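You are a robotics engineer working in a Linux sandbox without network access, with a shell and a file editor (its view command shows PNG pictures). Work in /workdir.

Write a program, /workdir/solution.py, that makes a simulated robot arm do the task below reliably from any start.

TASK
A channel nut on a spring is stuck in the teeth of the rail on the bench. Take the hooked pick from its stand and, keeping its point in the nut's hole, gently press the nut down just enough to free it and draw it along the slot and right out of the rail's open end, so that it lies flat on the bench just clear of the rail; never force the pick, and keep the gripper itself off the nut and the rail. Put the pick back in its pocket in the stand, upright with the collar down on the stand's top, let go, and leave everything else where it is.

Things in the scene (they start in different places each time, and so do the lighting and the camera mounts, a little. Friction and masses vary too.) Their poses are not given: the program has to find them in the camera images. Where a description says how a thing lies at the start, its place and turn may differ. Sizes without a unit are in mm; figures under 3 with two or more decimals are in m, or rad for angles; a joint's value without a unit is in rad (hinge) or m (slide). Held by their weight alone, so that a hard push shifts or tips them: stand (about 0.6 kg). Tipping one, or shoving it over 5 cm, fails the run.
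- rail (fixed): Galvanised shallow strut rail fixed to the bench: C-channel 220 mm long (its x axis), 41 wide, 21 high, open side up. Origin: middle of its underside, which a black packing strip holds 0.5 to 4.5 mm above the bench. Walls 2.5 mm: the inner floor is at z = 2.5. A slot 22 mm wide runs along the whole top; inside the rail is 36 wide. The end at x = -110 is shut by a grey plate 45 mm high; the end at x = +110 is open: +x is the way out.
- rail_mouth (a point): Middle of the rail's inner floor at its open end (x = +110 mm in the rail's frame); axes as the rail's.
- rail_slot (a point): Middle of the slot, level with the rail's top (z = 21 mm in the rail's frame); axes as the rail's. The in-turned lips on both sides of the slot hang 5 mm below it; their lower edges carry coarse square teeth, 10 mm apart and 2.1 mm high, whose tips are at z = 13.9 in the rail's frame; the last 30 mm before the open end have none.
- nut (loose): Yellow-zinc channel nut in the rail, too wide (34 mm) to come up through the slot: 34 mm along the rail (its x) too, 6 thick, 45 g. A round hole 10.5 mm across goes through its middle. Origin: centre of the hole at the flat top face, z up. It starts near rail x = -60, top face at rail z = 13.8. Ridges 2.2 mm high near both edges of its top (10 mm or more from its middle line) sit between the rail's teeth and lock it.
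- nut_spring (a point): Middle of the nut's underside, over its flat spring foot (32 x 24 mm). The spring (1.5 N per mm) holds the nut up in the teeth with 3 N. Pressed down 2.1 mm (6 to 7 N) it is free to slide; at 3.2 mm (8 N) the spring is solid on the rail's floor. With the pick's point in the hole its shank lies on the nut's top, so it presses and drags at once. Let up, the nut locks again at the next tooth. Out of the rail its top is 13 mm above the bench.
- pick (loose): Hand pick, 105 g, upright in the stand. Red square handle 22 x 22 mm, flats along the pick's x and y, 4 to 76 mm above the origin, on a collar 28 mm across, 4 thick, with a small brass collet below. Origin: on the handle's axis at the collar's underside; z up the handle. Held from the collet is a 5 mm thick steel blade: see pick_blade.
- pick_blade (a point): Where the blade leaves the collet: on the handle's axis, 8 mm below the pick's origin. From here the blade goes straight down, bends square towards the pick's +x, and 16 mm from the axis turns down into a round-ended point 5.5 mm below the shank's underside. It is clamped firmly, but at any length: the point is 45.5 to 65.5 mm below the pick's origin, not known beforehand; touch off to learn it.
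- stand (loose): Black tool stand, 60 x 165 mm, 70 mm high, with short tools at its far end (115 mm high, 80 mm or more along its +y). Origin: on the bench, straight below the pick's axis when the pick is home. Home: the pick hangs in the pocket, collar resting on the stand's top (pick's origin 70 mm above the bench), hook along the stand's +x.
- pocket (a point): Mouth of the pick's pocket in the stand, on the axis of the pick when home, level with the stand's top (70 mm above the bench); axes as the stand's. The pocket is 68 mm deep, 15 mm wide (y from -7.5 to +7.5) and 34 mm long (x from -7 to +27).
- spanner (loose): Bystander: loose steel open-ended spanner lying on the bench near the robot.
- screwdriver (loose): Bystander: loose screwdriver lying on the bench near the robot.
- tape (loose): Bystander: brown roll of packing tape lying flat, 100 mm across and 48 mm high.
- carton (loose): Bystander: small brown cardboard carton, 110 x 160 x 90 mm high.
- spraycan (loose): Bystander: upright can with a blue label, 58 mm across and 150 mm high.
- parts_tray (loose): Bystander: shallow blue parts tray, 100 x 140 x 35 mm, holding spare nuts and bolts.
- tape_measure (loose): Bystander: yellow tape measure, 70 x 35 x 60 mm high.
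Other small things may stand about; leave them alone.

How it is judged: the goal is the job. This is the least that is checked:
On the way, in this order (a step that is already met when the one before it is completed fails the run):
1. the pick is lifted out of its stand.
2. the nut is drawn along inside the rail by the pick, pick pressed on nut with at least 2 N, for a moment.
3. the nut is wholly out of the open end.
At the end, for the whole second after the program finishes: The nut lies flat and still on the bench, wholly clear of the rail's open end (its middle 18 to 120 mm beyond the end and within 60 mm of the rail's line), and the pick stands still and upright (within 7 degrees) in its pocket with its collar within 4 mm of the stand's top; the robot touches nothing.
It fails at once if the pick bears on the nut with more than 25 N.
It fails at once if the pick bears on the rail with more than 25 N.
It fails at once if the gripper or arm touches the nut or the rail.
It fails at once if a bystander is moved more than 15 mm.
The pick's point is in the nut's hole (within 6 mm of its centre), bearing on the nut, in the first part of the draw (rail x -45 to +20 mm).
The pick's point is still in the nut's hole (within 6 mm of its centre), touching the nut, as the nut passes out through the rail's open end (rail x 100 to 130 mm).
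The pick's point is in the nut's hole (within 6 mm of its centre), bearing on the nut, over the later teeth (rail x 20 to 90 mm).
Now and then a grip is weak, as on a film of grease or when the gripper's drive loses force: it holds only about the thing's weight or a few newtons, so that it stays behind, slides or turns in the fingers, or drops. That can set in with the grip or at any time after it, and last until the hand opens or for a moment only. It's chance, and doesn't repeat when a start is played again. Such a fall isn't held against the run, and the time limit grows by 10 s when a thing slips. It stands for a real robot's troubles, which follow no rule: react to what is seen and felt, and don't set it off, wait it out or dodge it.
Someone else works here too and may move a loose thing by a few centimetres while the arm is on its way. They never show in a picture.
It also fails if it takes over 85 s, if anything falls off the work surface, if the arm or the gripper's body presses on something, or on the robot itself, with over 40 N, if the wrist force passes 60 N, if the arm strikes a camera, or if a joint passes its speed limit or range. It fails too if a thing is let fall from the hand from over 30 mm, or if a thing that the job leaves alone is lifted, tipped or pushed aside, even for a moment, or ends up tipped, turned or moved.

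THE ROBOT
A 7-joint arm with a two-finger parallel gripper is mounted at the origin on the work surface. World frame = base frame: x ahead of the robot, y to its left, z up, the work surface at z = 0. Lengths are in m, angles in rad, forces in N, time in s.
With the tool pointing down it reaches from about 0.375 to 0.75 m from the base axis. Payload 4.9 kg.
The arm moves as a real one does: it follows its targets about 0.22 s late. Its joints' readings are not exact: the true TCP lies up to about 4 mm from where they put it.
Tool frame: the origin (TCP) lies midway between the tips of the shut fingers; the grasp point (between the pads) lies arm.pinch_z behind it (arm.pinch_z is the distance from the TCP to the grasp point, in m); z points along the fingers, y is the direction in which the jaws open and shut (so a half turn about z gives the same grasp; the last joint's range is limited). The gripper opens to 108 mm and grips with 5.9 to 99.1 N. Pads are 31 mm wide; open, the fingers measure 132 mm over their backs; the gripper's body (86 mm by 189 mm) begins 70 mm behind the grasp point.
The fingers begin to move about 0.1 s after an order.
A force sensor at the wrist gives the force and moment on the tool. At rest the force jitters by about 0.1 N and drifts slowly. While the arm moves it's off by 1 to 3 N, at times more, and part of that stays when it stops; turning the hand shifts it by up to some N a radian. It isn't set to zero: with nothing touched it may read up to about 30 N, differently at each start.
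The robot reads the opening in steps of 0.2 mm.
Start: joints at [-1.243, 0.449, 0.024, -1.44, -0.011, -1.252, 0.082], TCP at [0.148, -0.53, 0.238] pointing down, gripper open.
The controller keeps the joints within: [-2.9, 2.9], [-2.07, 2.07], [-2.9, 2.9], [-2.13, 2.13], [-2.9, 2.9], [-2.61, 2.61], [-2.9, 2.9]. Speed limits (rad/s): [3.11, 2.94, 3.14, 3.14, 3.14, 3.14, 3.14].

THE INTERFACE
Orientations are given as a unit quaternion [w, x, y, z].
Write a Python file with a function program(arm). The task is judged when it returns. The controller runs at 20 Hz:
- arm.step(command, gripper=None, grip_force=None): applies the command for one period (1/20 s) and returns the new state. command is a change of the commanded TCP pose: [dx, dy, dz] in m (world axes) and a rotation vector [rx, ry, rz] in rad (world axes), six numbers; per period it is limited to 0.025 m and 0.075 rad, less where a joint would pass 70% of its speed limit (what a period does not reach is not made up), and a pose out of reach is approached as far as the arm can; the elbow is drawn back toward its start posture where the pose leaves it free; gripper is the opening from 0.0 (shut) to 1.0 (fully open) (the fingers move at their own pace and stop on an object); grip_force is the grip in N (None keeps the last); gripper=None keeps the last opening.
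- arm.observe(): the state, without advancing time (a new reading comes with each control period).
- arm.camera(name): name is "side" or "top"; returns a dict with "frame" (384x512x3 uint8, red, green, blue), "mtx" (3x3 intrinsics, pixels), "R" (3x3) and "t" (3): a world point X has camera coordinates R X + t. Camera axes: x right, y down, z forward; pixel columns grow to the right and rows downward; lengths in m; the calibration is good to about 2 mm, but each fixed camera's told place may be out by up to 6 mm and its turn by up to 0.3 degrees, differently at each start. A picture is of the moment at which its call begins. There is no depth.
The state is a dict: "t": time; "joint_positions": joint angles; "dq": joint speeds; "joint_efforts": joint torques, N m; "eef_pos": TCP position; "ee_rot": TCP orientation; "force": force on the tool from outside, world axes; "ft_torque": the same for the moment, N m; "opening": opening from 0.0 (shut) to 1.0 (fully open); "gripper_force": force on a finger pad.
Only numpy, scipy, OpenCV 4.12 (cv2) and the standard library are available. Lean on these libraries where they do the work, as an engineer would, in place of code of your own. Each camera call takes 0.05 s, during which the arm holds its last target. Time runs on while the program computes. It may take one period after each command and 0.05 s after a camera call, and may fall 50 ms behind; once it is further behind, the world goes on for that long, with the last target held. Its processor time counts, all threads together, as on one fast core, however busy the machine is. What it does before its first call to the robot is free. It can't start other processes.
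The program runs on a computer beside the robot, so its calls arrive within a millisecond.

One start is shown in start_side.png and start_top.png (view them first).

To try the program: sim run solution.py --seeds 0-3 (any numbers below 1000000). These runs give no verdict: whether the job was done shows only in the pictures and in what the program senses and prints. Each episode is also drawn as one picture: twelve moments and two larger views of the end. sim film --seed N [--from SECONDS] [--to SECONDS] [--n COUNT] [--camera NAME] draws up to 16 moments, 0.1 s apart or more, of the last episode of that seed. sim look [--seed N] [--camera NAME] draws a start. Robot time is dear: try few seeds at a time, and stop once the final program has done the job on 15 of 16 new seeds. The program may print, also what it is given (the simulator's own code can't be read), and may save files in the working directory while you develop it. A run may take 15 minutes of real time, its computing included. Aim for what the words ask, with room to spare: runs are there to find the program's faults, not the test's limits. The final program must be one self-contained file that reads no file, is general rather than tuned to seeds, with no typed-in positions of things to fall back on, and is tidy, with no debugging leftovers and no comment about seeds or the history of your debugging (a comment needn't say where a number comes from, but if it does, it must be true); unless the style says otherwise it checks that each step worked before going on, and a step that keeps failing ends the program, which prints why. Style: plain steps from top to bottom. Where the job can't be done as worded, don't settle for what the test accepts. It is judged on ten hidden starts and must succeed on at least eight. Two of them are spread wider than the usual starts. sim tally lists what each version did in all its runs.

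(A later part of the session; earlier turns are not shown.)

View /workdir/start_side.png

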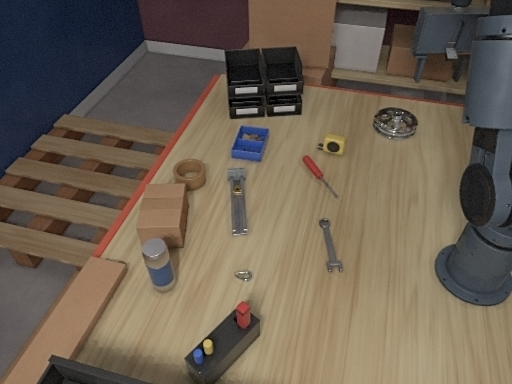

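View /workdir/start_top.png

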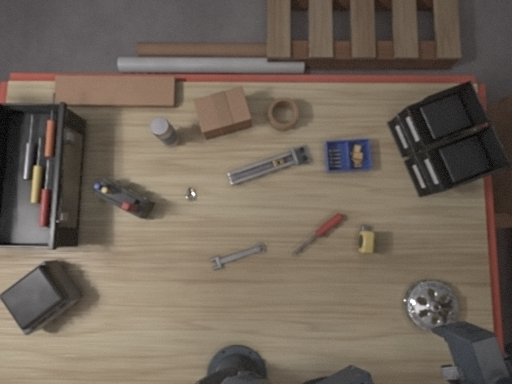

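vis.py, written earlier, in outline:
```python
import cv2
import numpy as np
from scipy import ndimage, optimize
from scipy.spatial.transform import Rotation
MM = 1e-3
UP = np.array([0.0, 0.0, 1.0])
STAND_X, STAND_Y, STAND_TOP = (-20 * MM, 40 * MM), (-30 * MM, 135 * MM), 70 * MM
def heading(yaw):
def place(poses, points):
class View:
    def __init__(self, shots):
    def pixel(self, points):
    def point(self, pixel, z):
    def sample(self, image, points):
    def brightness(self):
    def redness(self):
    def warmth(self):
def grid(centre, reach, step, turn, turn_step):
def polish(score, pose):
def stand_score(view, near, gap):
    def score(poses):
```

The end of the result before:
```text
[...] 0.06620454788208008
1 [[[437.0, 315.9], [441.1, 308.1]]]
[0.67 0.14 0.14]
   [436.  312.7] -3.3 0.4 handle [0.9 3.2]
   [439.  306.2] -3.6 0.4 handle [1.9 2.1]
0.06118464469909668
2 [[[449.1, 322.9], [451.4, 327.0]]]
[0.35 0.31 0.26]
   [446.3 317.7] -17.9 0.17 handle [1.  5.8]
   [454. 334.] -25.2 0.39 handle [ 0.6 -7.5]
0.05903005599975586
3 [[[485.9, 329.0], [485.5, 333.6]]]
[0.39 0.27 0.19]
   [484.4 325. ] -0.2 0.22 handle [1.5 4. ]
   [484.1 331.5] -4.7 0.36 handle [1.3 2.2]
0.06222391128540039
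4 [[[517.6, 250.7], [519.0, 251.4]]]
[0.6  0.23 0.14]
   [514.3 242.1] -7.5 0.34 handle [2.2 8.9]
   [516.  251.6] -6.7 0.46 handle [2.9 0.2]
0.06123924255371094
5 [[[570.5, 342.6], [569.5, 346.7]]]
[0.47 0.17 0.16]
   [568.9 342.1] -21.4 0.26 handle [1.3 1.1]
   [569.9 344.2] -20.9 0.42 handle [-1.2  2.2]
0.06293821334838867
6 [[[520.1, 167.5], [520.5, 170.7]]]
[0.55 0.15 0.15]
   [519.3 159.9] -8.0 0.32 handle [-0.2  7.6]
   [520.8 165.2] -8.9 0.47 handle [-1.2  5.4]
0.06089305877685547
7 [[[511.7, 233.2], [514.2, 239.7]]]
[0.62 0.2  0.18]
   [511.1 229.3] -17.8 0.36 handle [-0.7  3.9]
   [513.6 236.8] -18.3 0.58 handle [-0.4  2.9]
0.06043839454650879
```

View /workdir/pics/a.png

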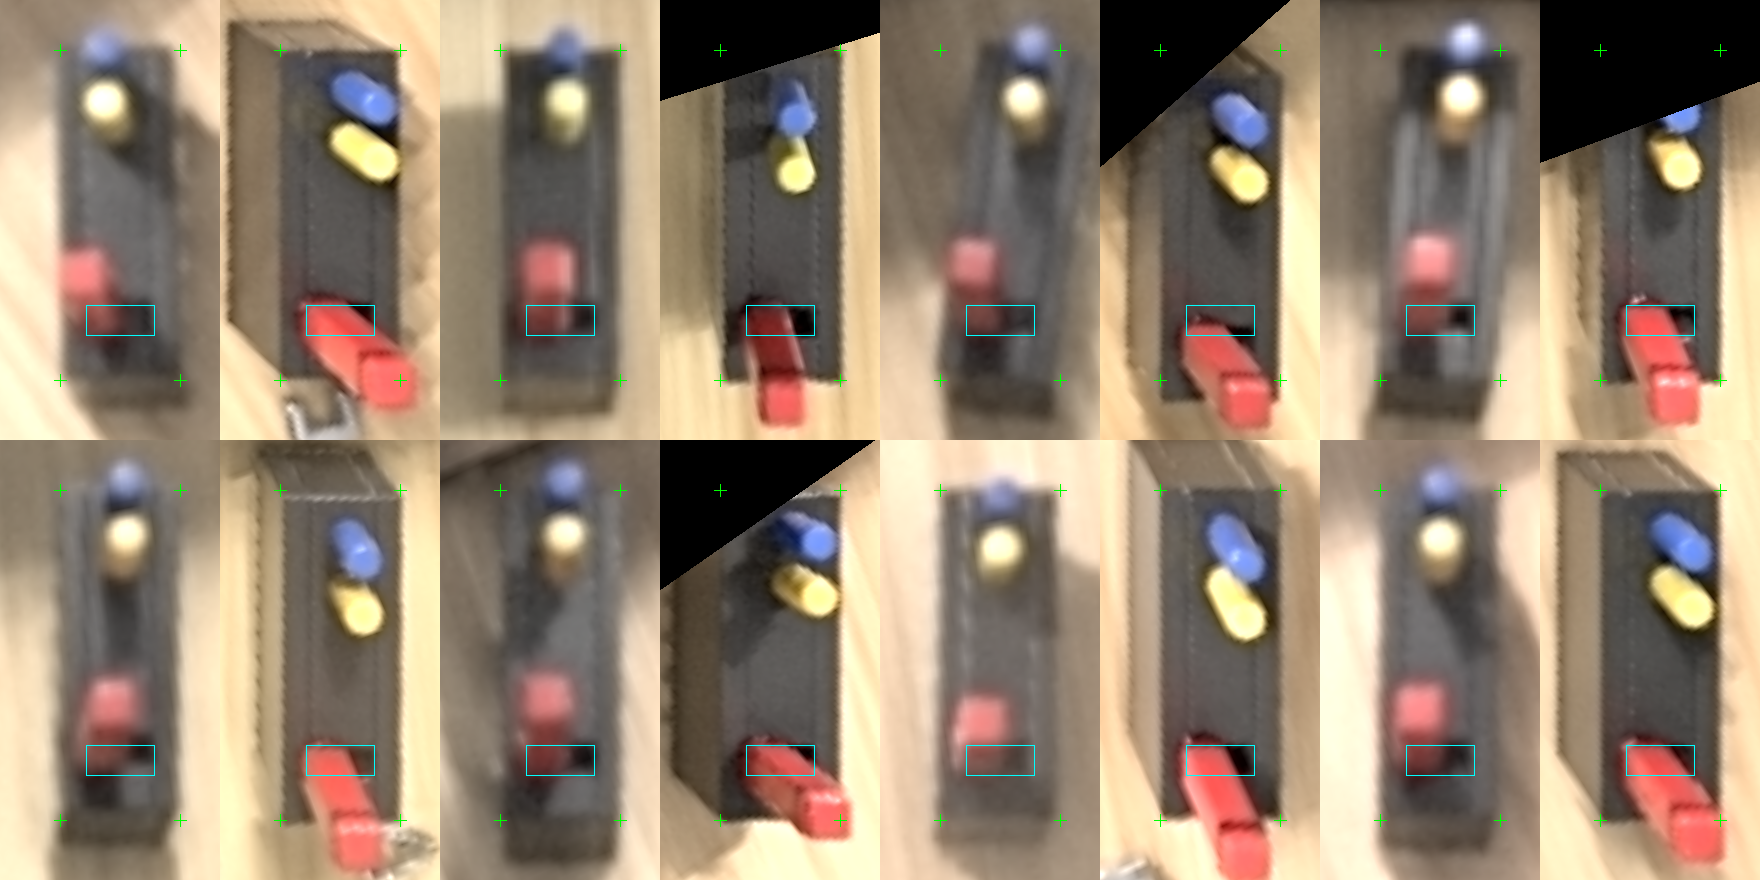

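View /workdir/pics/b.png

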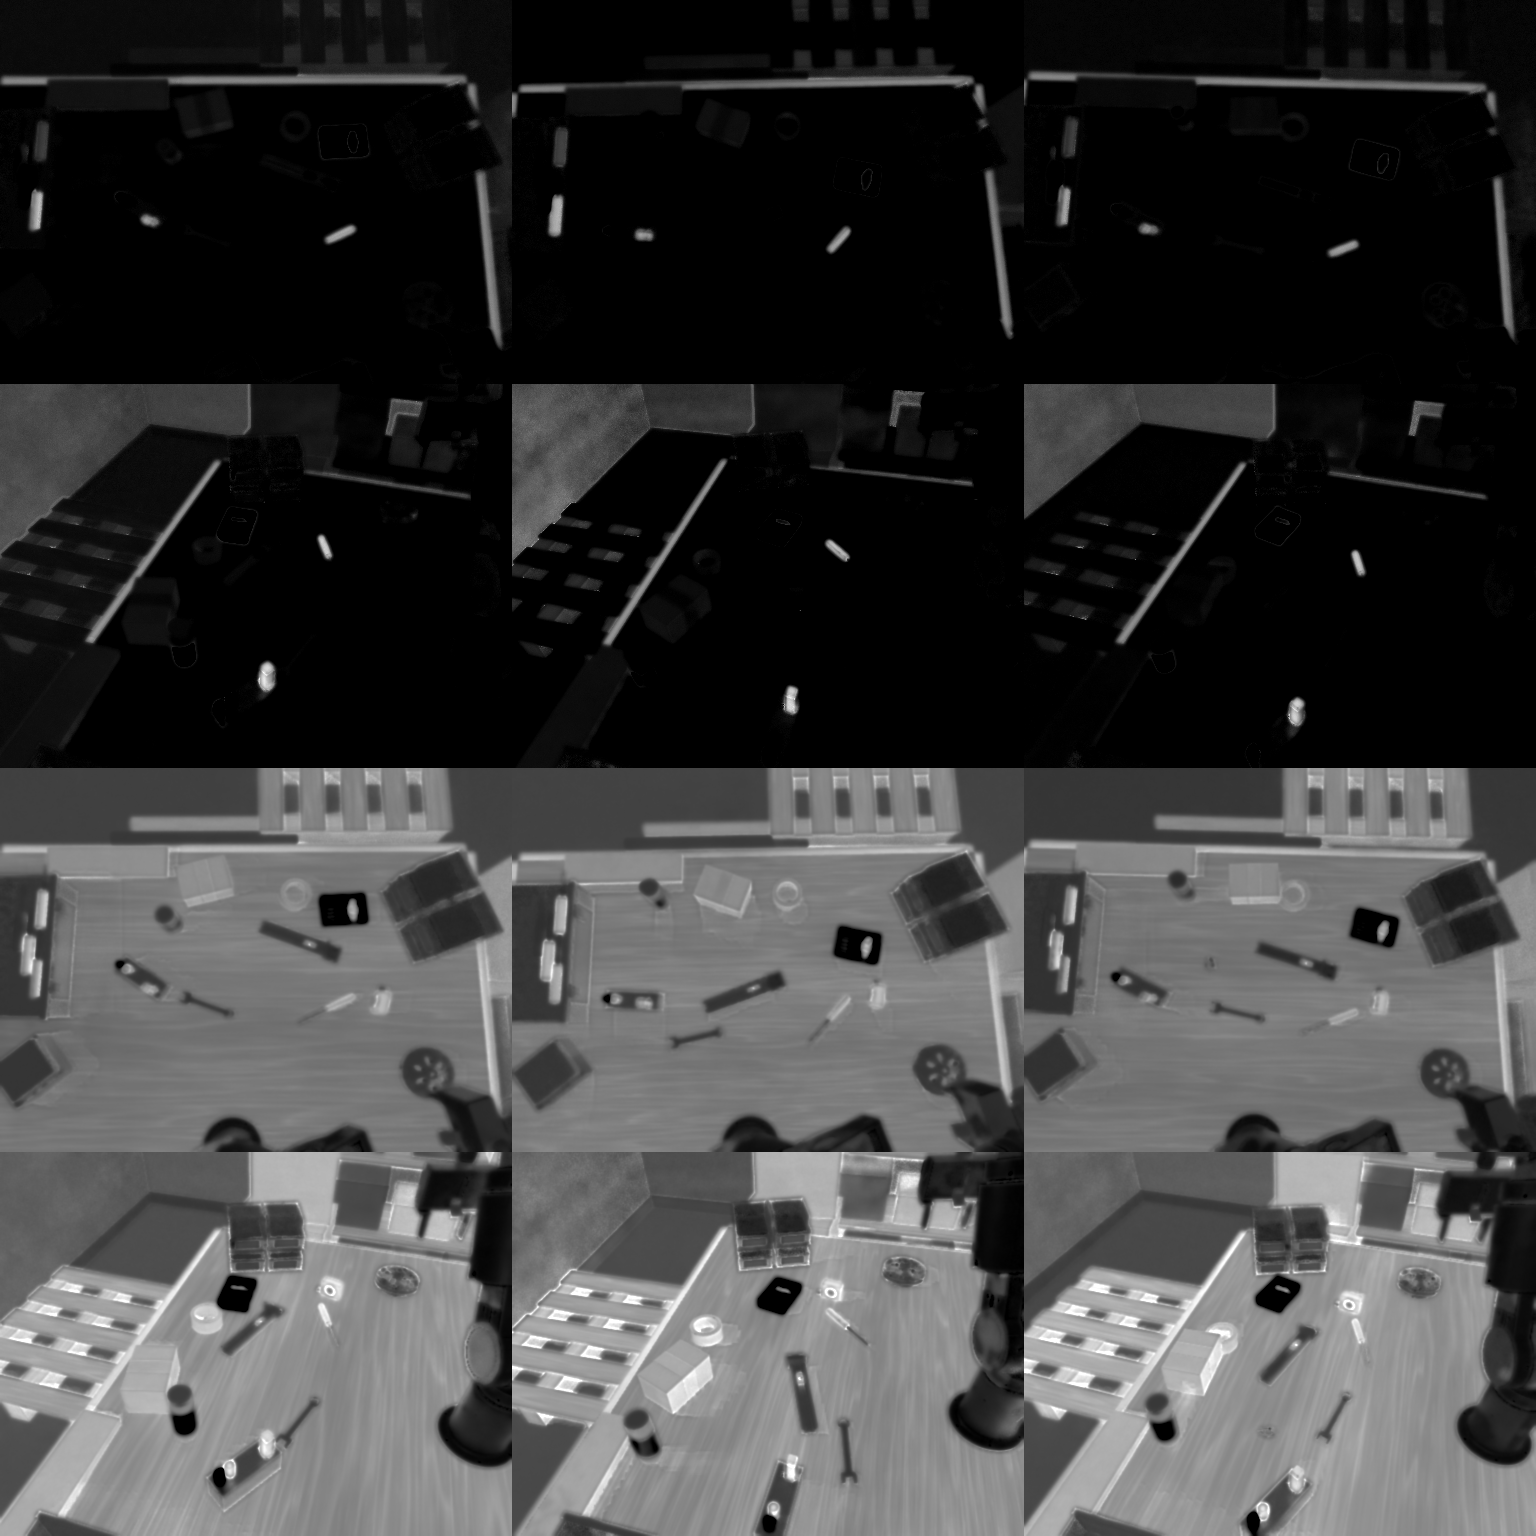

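```bash
cd /workdir; cat > vis.py <<'E'
import cv2
import numpy as np
from scipy import ndimage, optimize
from scipy.spatial.transform import Rotation

cv2.setNumThreads(1)

MM = 1e-3
UP = np.array([0.0, 0.0, 1.0])

# Top faces (x from, x to, y from, y to, height above the bench) in each thing's own frame.
STAND_FACE = np.array([-20, 40, -30, 135, 70]) * MM
RAIL_FACE = np.array([-110, 110, -20.5, 20.5, 23.5]) * MM


class Failed(Exception):
    """A step did not work; the message says why."""


# ---------------------------------------------------------------- seeing

def heading(yaw):
    return np.array([np.cos(yaw), np.sin(yaw), 0.0])


def place(pose, points):
    """World coordinates of points given in the frame of a thing at pose (x, y, yaw)."""
    axes = np.array([heading(pose[2]), heading(pose[2] + np.pi / 2), UP])
    return np.asarray(points) @ axes + [pose[0], pose[1], 0.0]


class View:
    """A few frames of one camera, averaged, with the colour measures used to find things."""

    def __init__(self, shots):
        self.K, self.R, self.t = (np.array(shots[0][k], float) for k in ("mtx", "R", "t"))
        self.eye = -self.R.T @ self.t
        self.rgb = sum(s["frame"].astype(np.float32) for s in shots) / len(shots)
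        r, g, b = cv2.split(cv2.GaussianBlur(self.rgb, (0, 0), 0.6))
        self.light = np.log(r + g + b + 60)
        self.red = (r - np.maximum(g, b) - abs(g - b)) / (r + 20)
        # Wood and yellow zinc are warm, steel and black plastic are not, in light or shade.
        self.warm = (r + g - 2 * b) / (r + g + b + 20)

    def pixel(self, points):
        p = (points @ self.R.T + self.t) @ self.K.T
        return p[..., :2] / p[..., 2:]

    def point(self, pixel, z):
        ray = self.R.T @ np.linalg.solve(self.K, [*pixel, 1.0])
        return self.eye + ray * (z - self.eye[2]) / ray[2]

    def sample(self, image, points):
        uv = self.pixel(points)
        return ndimage.map_coordinates(image, [uv[..., 1], uv[..., 0]], order=1, cval=np.nan)


def outline(face, spacing):
    """Points around a rectangular top face, and the outward normal at each."""
    x0, x1, y0, y1, z = face
    corners = np.array([[x0, y0, z], [x1, y0, z], [x1, y1, z], [x0, y1, z]])
    points, normals = [], []
    for a, b in zip(corners, np.roll(corners, -1, 0)):
        length = np.linalg.norm(b - a)
        count = int(length / spacing)
        points += list(np.linspace(a, b, count + 2)[1:-1])
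        normals += [np.cross(b - a, UP) / length] * count
    return np.array(points), np.array(normals)


def contrast(view, face, poses):
    """For each pose, how much warmer it is just outside the face than just inside."""
    points, normals = outline(face, 20 * MM)
    x, y, yaw = poses.T[..., None]
    c, s = np.cos(yaw), np.sin(yaw)
    warmth = []
    for px, py, pz in ((points + 6 * MM * normals).T, (points - 6 * MM * normals).T):
        world = np.stack([x + c * px - s * py, y + s * px + c * py, pz + 0 * x], -1)
        warmth.append(view.sample(view.warm, world).clip(0.03, 0.2))
    return np.nan_to_num(warmth[0] - warmth[1]).mean(1)


def poses_around(pose, reach, turn):
    shifts = np.arange(-reach, reach + MM, 5 * MM)
    turns = np.radians(np.arange(-turn, turn + 1, 3))
    return pose + np.stack(np.meshgrid(shifts, shifts, turns), -1).reshape(-1, 3)


def fit_edges(view, image, points, normals, pose):
    """Moves pose until the points lie where the image rises fastest along their normals.

    Returns the pose and the share of the points that found an edge there."""
    for reach in (8 * MM, 5 * MM, 4 * MM):
        offsets = np.arange(-reach, reach, 0.25 * MM)
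        lines = place(pose, points[:, None] + offsets[:, None] * normals[:, None])
        slope = ndimage.gaussian_filter1d(view.sample(image, lines), 5, order=1, mode="nearest")
        slope = np.nan_to_num(slope)
        strong = slope.max(1) > 0.0015
        if strong.sum() < 8:
            return pose, 0.0
        edges = lines[np.arange(len(lines)), slope.argmax(1)][strong]
        out = place([0, 0, pose[2]], normals[strong])
        fit = optimize.least_squares(
            lambda p: ((edges - place(p, points[strong])) * out).sum(1) / MM,
            pose, loss="cauchy", f_scale=reach / MM / 5, x_scale=[MM, MM, 0.01], ftol=1e-4)
        pose = fit.x
    return pose, (abs(fit.fun) < 1.5).sum() / len(points)


def fit_stand(view, pose):
    return fit_edges(view, view.warm.clip(0.0, 0.3) + 0.1 * view.light, *outline(STAND_FACE, 4 * MM), pose)


def red_blobs(view):
    _, _, stats, centres = cv2.connectedComponentsWithStats((view.red > 0.25).astype(np.uint8))
    return [c for c, s in zip(centres[1:], stats[1:]) if 30 < s[cv2.CC_STAT_AREA] < 900]


def find_stand(top, side):
    """The stand's rough pose: a dark top face under something red at the handle's height."""
    in_side = [side.point(c, 0.11) for c in red_blobs(side)]
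    handles = [top.point(c, 0.11) for c in red_blobs(top)]
    poses = np.vstack([poses_around([h[0], h[1], 0], 5 * MM, 180) for h in handles])
    scores = contrast(top, STAND_FACE, poses)
    return poses[scores.argmax()], scores.max(), scores, poses


def find_rail(top):
    """The rail's pose: a long grey face around a warm spot, the nut, near its shut end."""
    spots = cv2.morphologyEx(top.warm.clip(0, 0.3), cv2.MORPH_TOPHAT, np.ones((13, 13), np.uint8))
    _, _, stats, centres = cv2.connectedComponentsWithStats((spots > 0.08).astype(np.uint8))
    nuts = [top.point(c, 16 * MM) for c, s in zip(centres[1:], stats[1:]) if 12 < s[cv2.CC_STAT_AREA] < 160]
    nuts = [n for n in nuts if 0.3 < np.hypot(n[0], n[1]) < 0.85]
    poses = np.array([[*(n + d * heading(yaw))[:2], yaw] for n in nuts for d in (0.05, 0.06, 0.07)
                      for yaw in np.radians(np.arange(-180, 180, 2))])
    scores = contrast(top, RAIL_FACE, poses)
    return poses[scores.argmax()], scores.max(), scores, poses


def fit_rail(view, pose):
    points, normals = outline(RAIL_FACE, 4 * MM)
    keep = points[:, 0] > -90 * MM
    points, normals = points[keep], normals[keep]
    facing = ((view.eye - place(pose, points)) * place([0, 0, pose[2]], normals)).sum(1) > 0
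    points[facing, 2] = 5 * MM
    return fit_edges(view, view.warm, points, normals, pose)
E
cat > t1.py <<'E'
from vis import *
import pickle,time,sys
rows=[];rr=[]
def rect(v,p,xs,ys,z):
    X,Y=np.meshgrid(xs,ys)
    P=place(p,np.c_[X.ravel(),Y.ravel(),X.ravel()*0+z]*MM)
    return np.nan_to_num(np.stack([v.sample(v.rgb[...,k],P).reshape(X.shape) for k in(2,1,0)],-1)*1.4).clip(0,255).astype(np.uint8)
def second(p,s,P):
    far=(np.linalg.norm(P[:,:2]-p[:2],axis=1)>.04)|(abs((P[:,2]-p[2]+np.pi)%(2*np.pi)-np.pi)>.4);return s[far].max().round(3)
for i in range(int(sys.argv[1]),int(sys.argv[1])+8):
    d=pickle.load(open(f'data/s{i}.pkl','rb'))
    t=time.time()
    top,side=View(d['top']),View(d['side'])
    p0,s,S,P=find_stand(top,side);print(i,'stand',round(s,3),second(p0,S,P))
    r=[]
    for v in(top,side):
        g=poses_around(p0,.015,3);p=g[contrast(v,STAND_FACE,g).argmax()]
        p,s=fit_stand(v,p)
        e=min([v.point(c,.109)-[*p[:2],.109] for c in red_blobs(v)],key=np.linalg.norm)
        print('  ',np.round(p[:2]*1e3,1),np.degrees(p[2]).round(1),round(s,2),'handle',np.round([e@heading(p[2])*1e3,e@heading(p[2]+np.pi/2)*1e3],1))
        im=rect(v,p,np.arange(-50,60,.5),np.arange(160,-60,-.5),70)
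        for x in STAND_FACE[:2]:
            for y in STAND_FACE[2:4]: cv2.drawMarker(im,(int(100+x*2e3),int(320-y*2e3)),(0,255,0),0,12)
        cv2.rectangle(im,(86,305),(154,335),(255,255,0))
        r.append(im)
    rows.append(np.hstack(r))
    p0,s,S,P=find_rail(top);print('  rail',round(s,3),second(p0,S,P),len(P)//540)
    r=[]
    for v in(top,side):
        g=poses_around(p0,.015,0);p=g[contrast(v,RAIL_FACE,g).argmax()]
        p,s=fit_rail(v,p)
        print('  ',np.round(p[:2]*1e3,1),np.degrees(p[2]).round(2),round(s,2))
        im=rect(v,p,np.arange(-130,130,.3)[:866],np.arange(20*.9*2,-36,-.6),16.3)
        im=cv2.resize(im,(880,120))
        for x in (-60,110): cv2.drawMarker(im,(int(440+x/.3*880/866),60),(0,255,0),0,12)
        r.append(im)
    rr.append(np.hstack(r))
    print('  ',time.time()-t)
cv2.imwrite('pics/a.png',np.vstack([np.hstack(rows[:4]),np.hstack(rows[4:])]+rr))
E
python3 t1.py 0
```

View /workdir/pics/a.png

```text
0 stand 0.048 0.035
   [481.5 242.9] -33.9 0.56 handle [1.1 0.3]
   [471.6 239.2] -34.4 0.49 handle [-1.7  5.4]
  rail 0.079 0.042 8
   [ 651.2 -192.5] 69.22 0.98
   [ 645.6 -187.1] 69.34 0.58
   0.16718292236328125
1 stand 0.055 0.034
   [432.3 315.1] -4.1 0.51 handle [4.8 1.4]
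   [437.2 310.1] -3.5 0.71 handle [ 4.2 -2.1]
  rail 0.075 0.041 11
   [461.   43.5] 108.58 0.68
   [463.6  38.7] 109.31 0.96
   0.16353726387023926
2 stand 0.053 0.038
   [447.8 321.5] -26.3 0.67 handle [0.9 2. ]
   [446.  324.3] -26.0 0.37 handle [3.9 4.3]
  rail 0.064 0.034 13
   [ 591.7 -101.3] 72.23 0.74
   [591.1 -95. ] 75.65 0.41
   0.15416908264160156
3 stand 0.054 0.035
   [483.2 323.9] -6.4 0.54 handle [2.2 5.8]
   [480.5 328.8] -5.9 0.54 handle [4.6 4.9]
  rail 0.076 0.042 8
   [ 552.6 -156.2] 93.84 1.0
   [ 555.2 -155.5] 94.61 0.81
   0.14621758460998535
4 stand 0.049 0.041
   [510.1 248.9] -9.6 0.55 handle [7.2 3.6]
   [514.4 267.1] -8.1 0.58 handle [  6.9 -15.2]
  rail 0.078 0.043 12
   [575.8 -99.5] 71.82 1.0
   [580.6 -96.4] 72.5 0.73
   0.16178584098815918
5 stand 0.049 0.045
   [566.3 344.8] -24.0 0.56 handle [4.9 0.2]
   [570.9 348. ] -21.1 0.39 handle [-0.5 -1.8]
  rail 0.064 0.036 9
   [644.7 -21. ] 80.81 0.95
   [646.8 -17.9] 80.81 0.93
   0.1447889804840088
6 stand 0.036 0.035
   [516.8 160.3] -7.5 0.49 handle [2.2 8. ]
   [517.5 165.1] -11.3 0.56 handle [2.1 5.9]
  rail 0.07 0.04 11
   [490.5 -44.8] 99.05 0.98
   [492.7 -37.3] 98.3 1.0
   0.15140986442565918
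7 stand 0.044 0.037
   [510.6 233.8] -17.6 0.54 handle [ 1.2 -0. ]
   [510.6 235.6] -20.8 0.38 handle [1.9 4.7]
  rail 0.073 0.041 11
   [650.  -84.7] 78.48 0.99
   [1240.5 3243.7] 78.94 0.0
   0.15052247047424316
```

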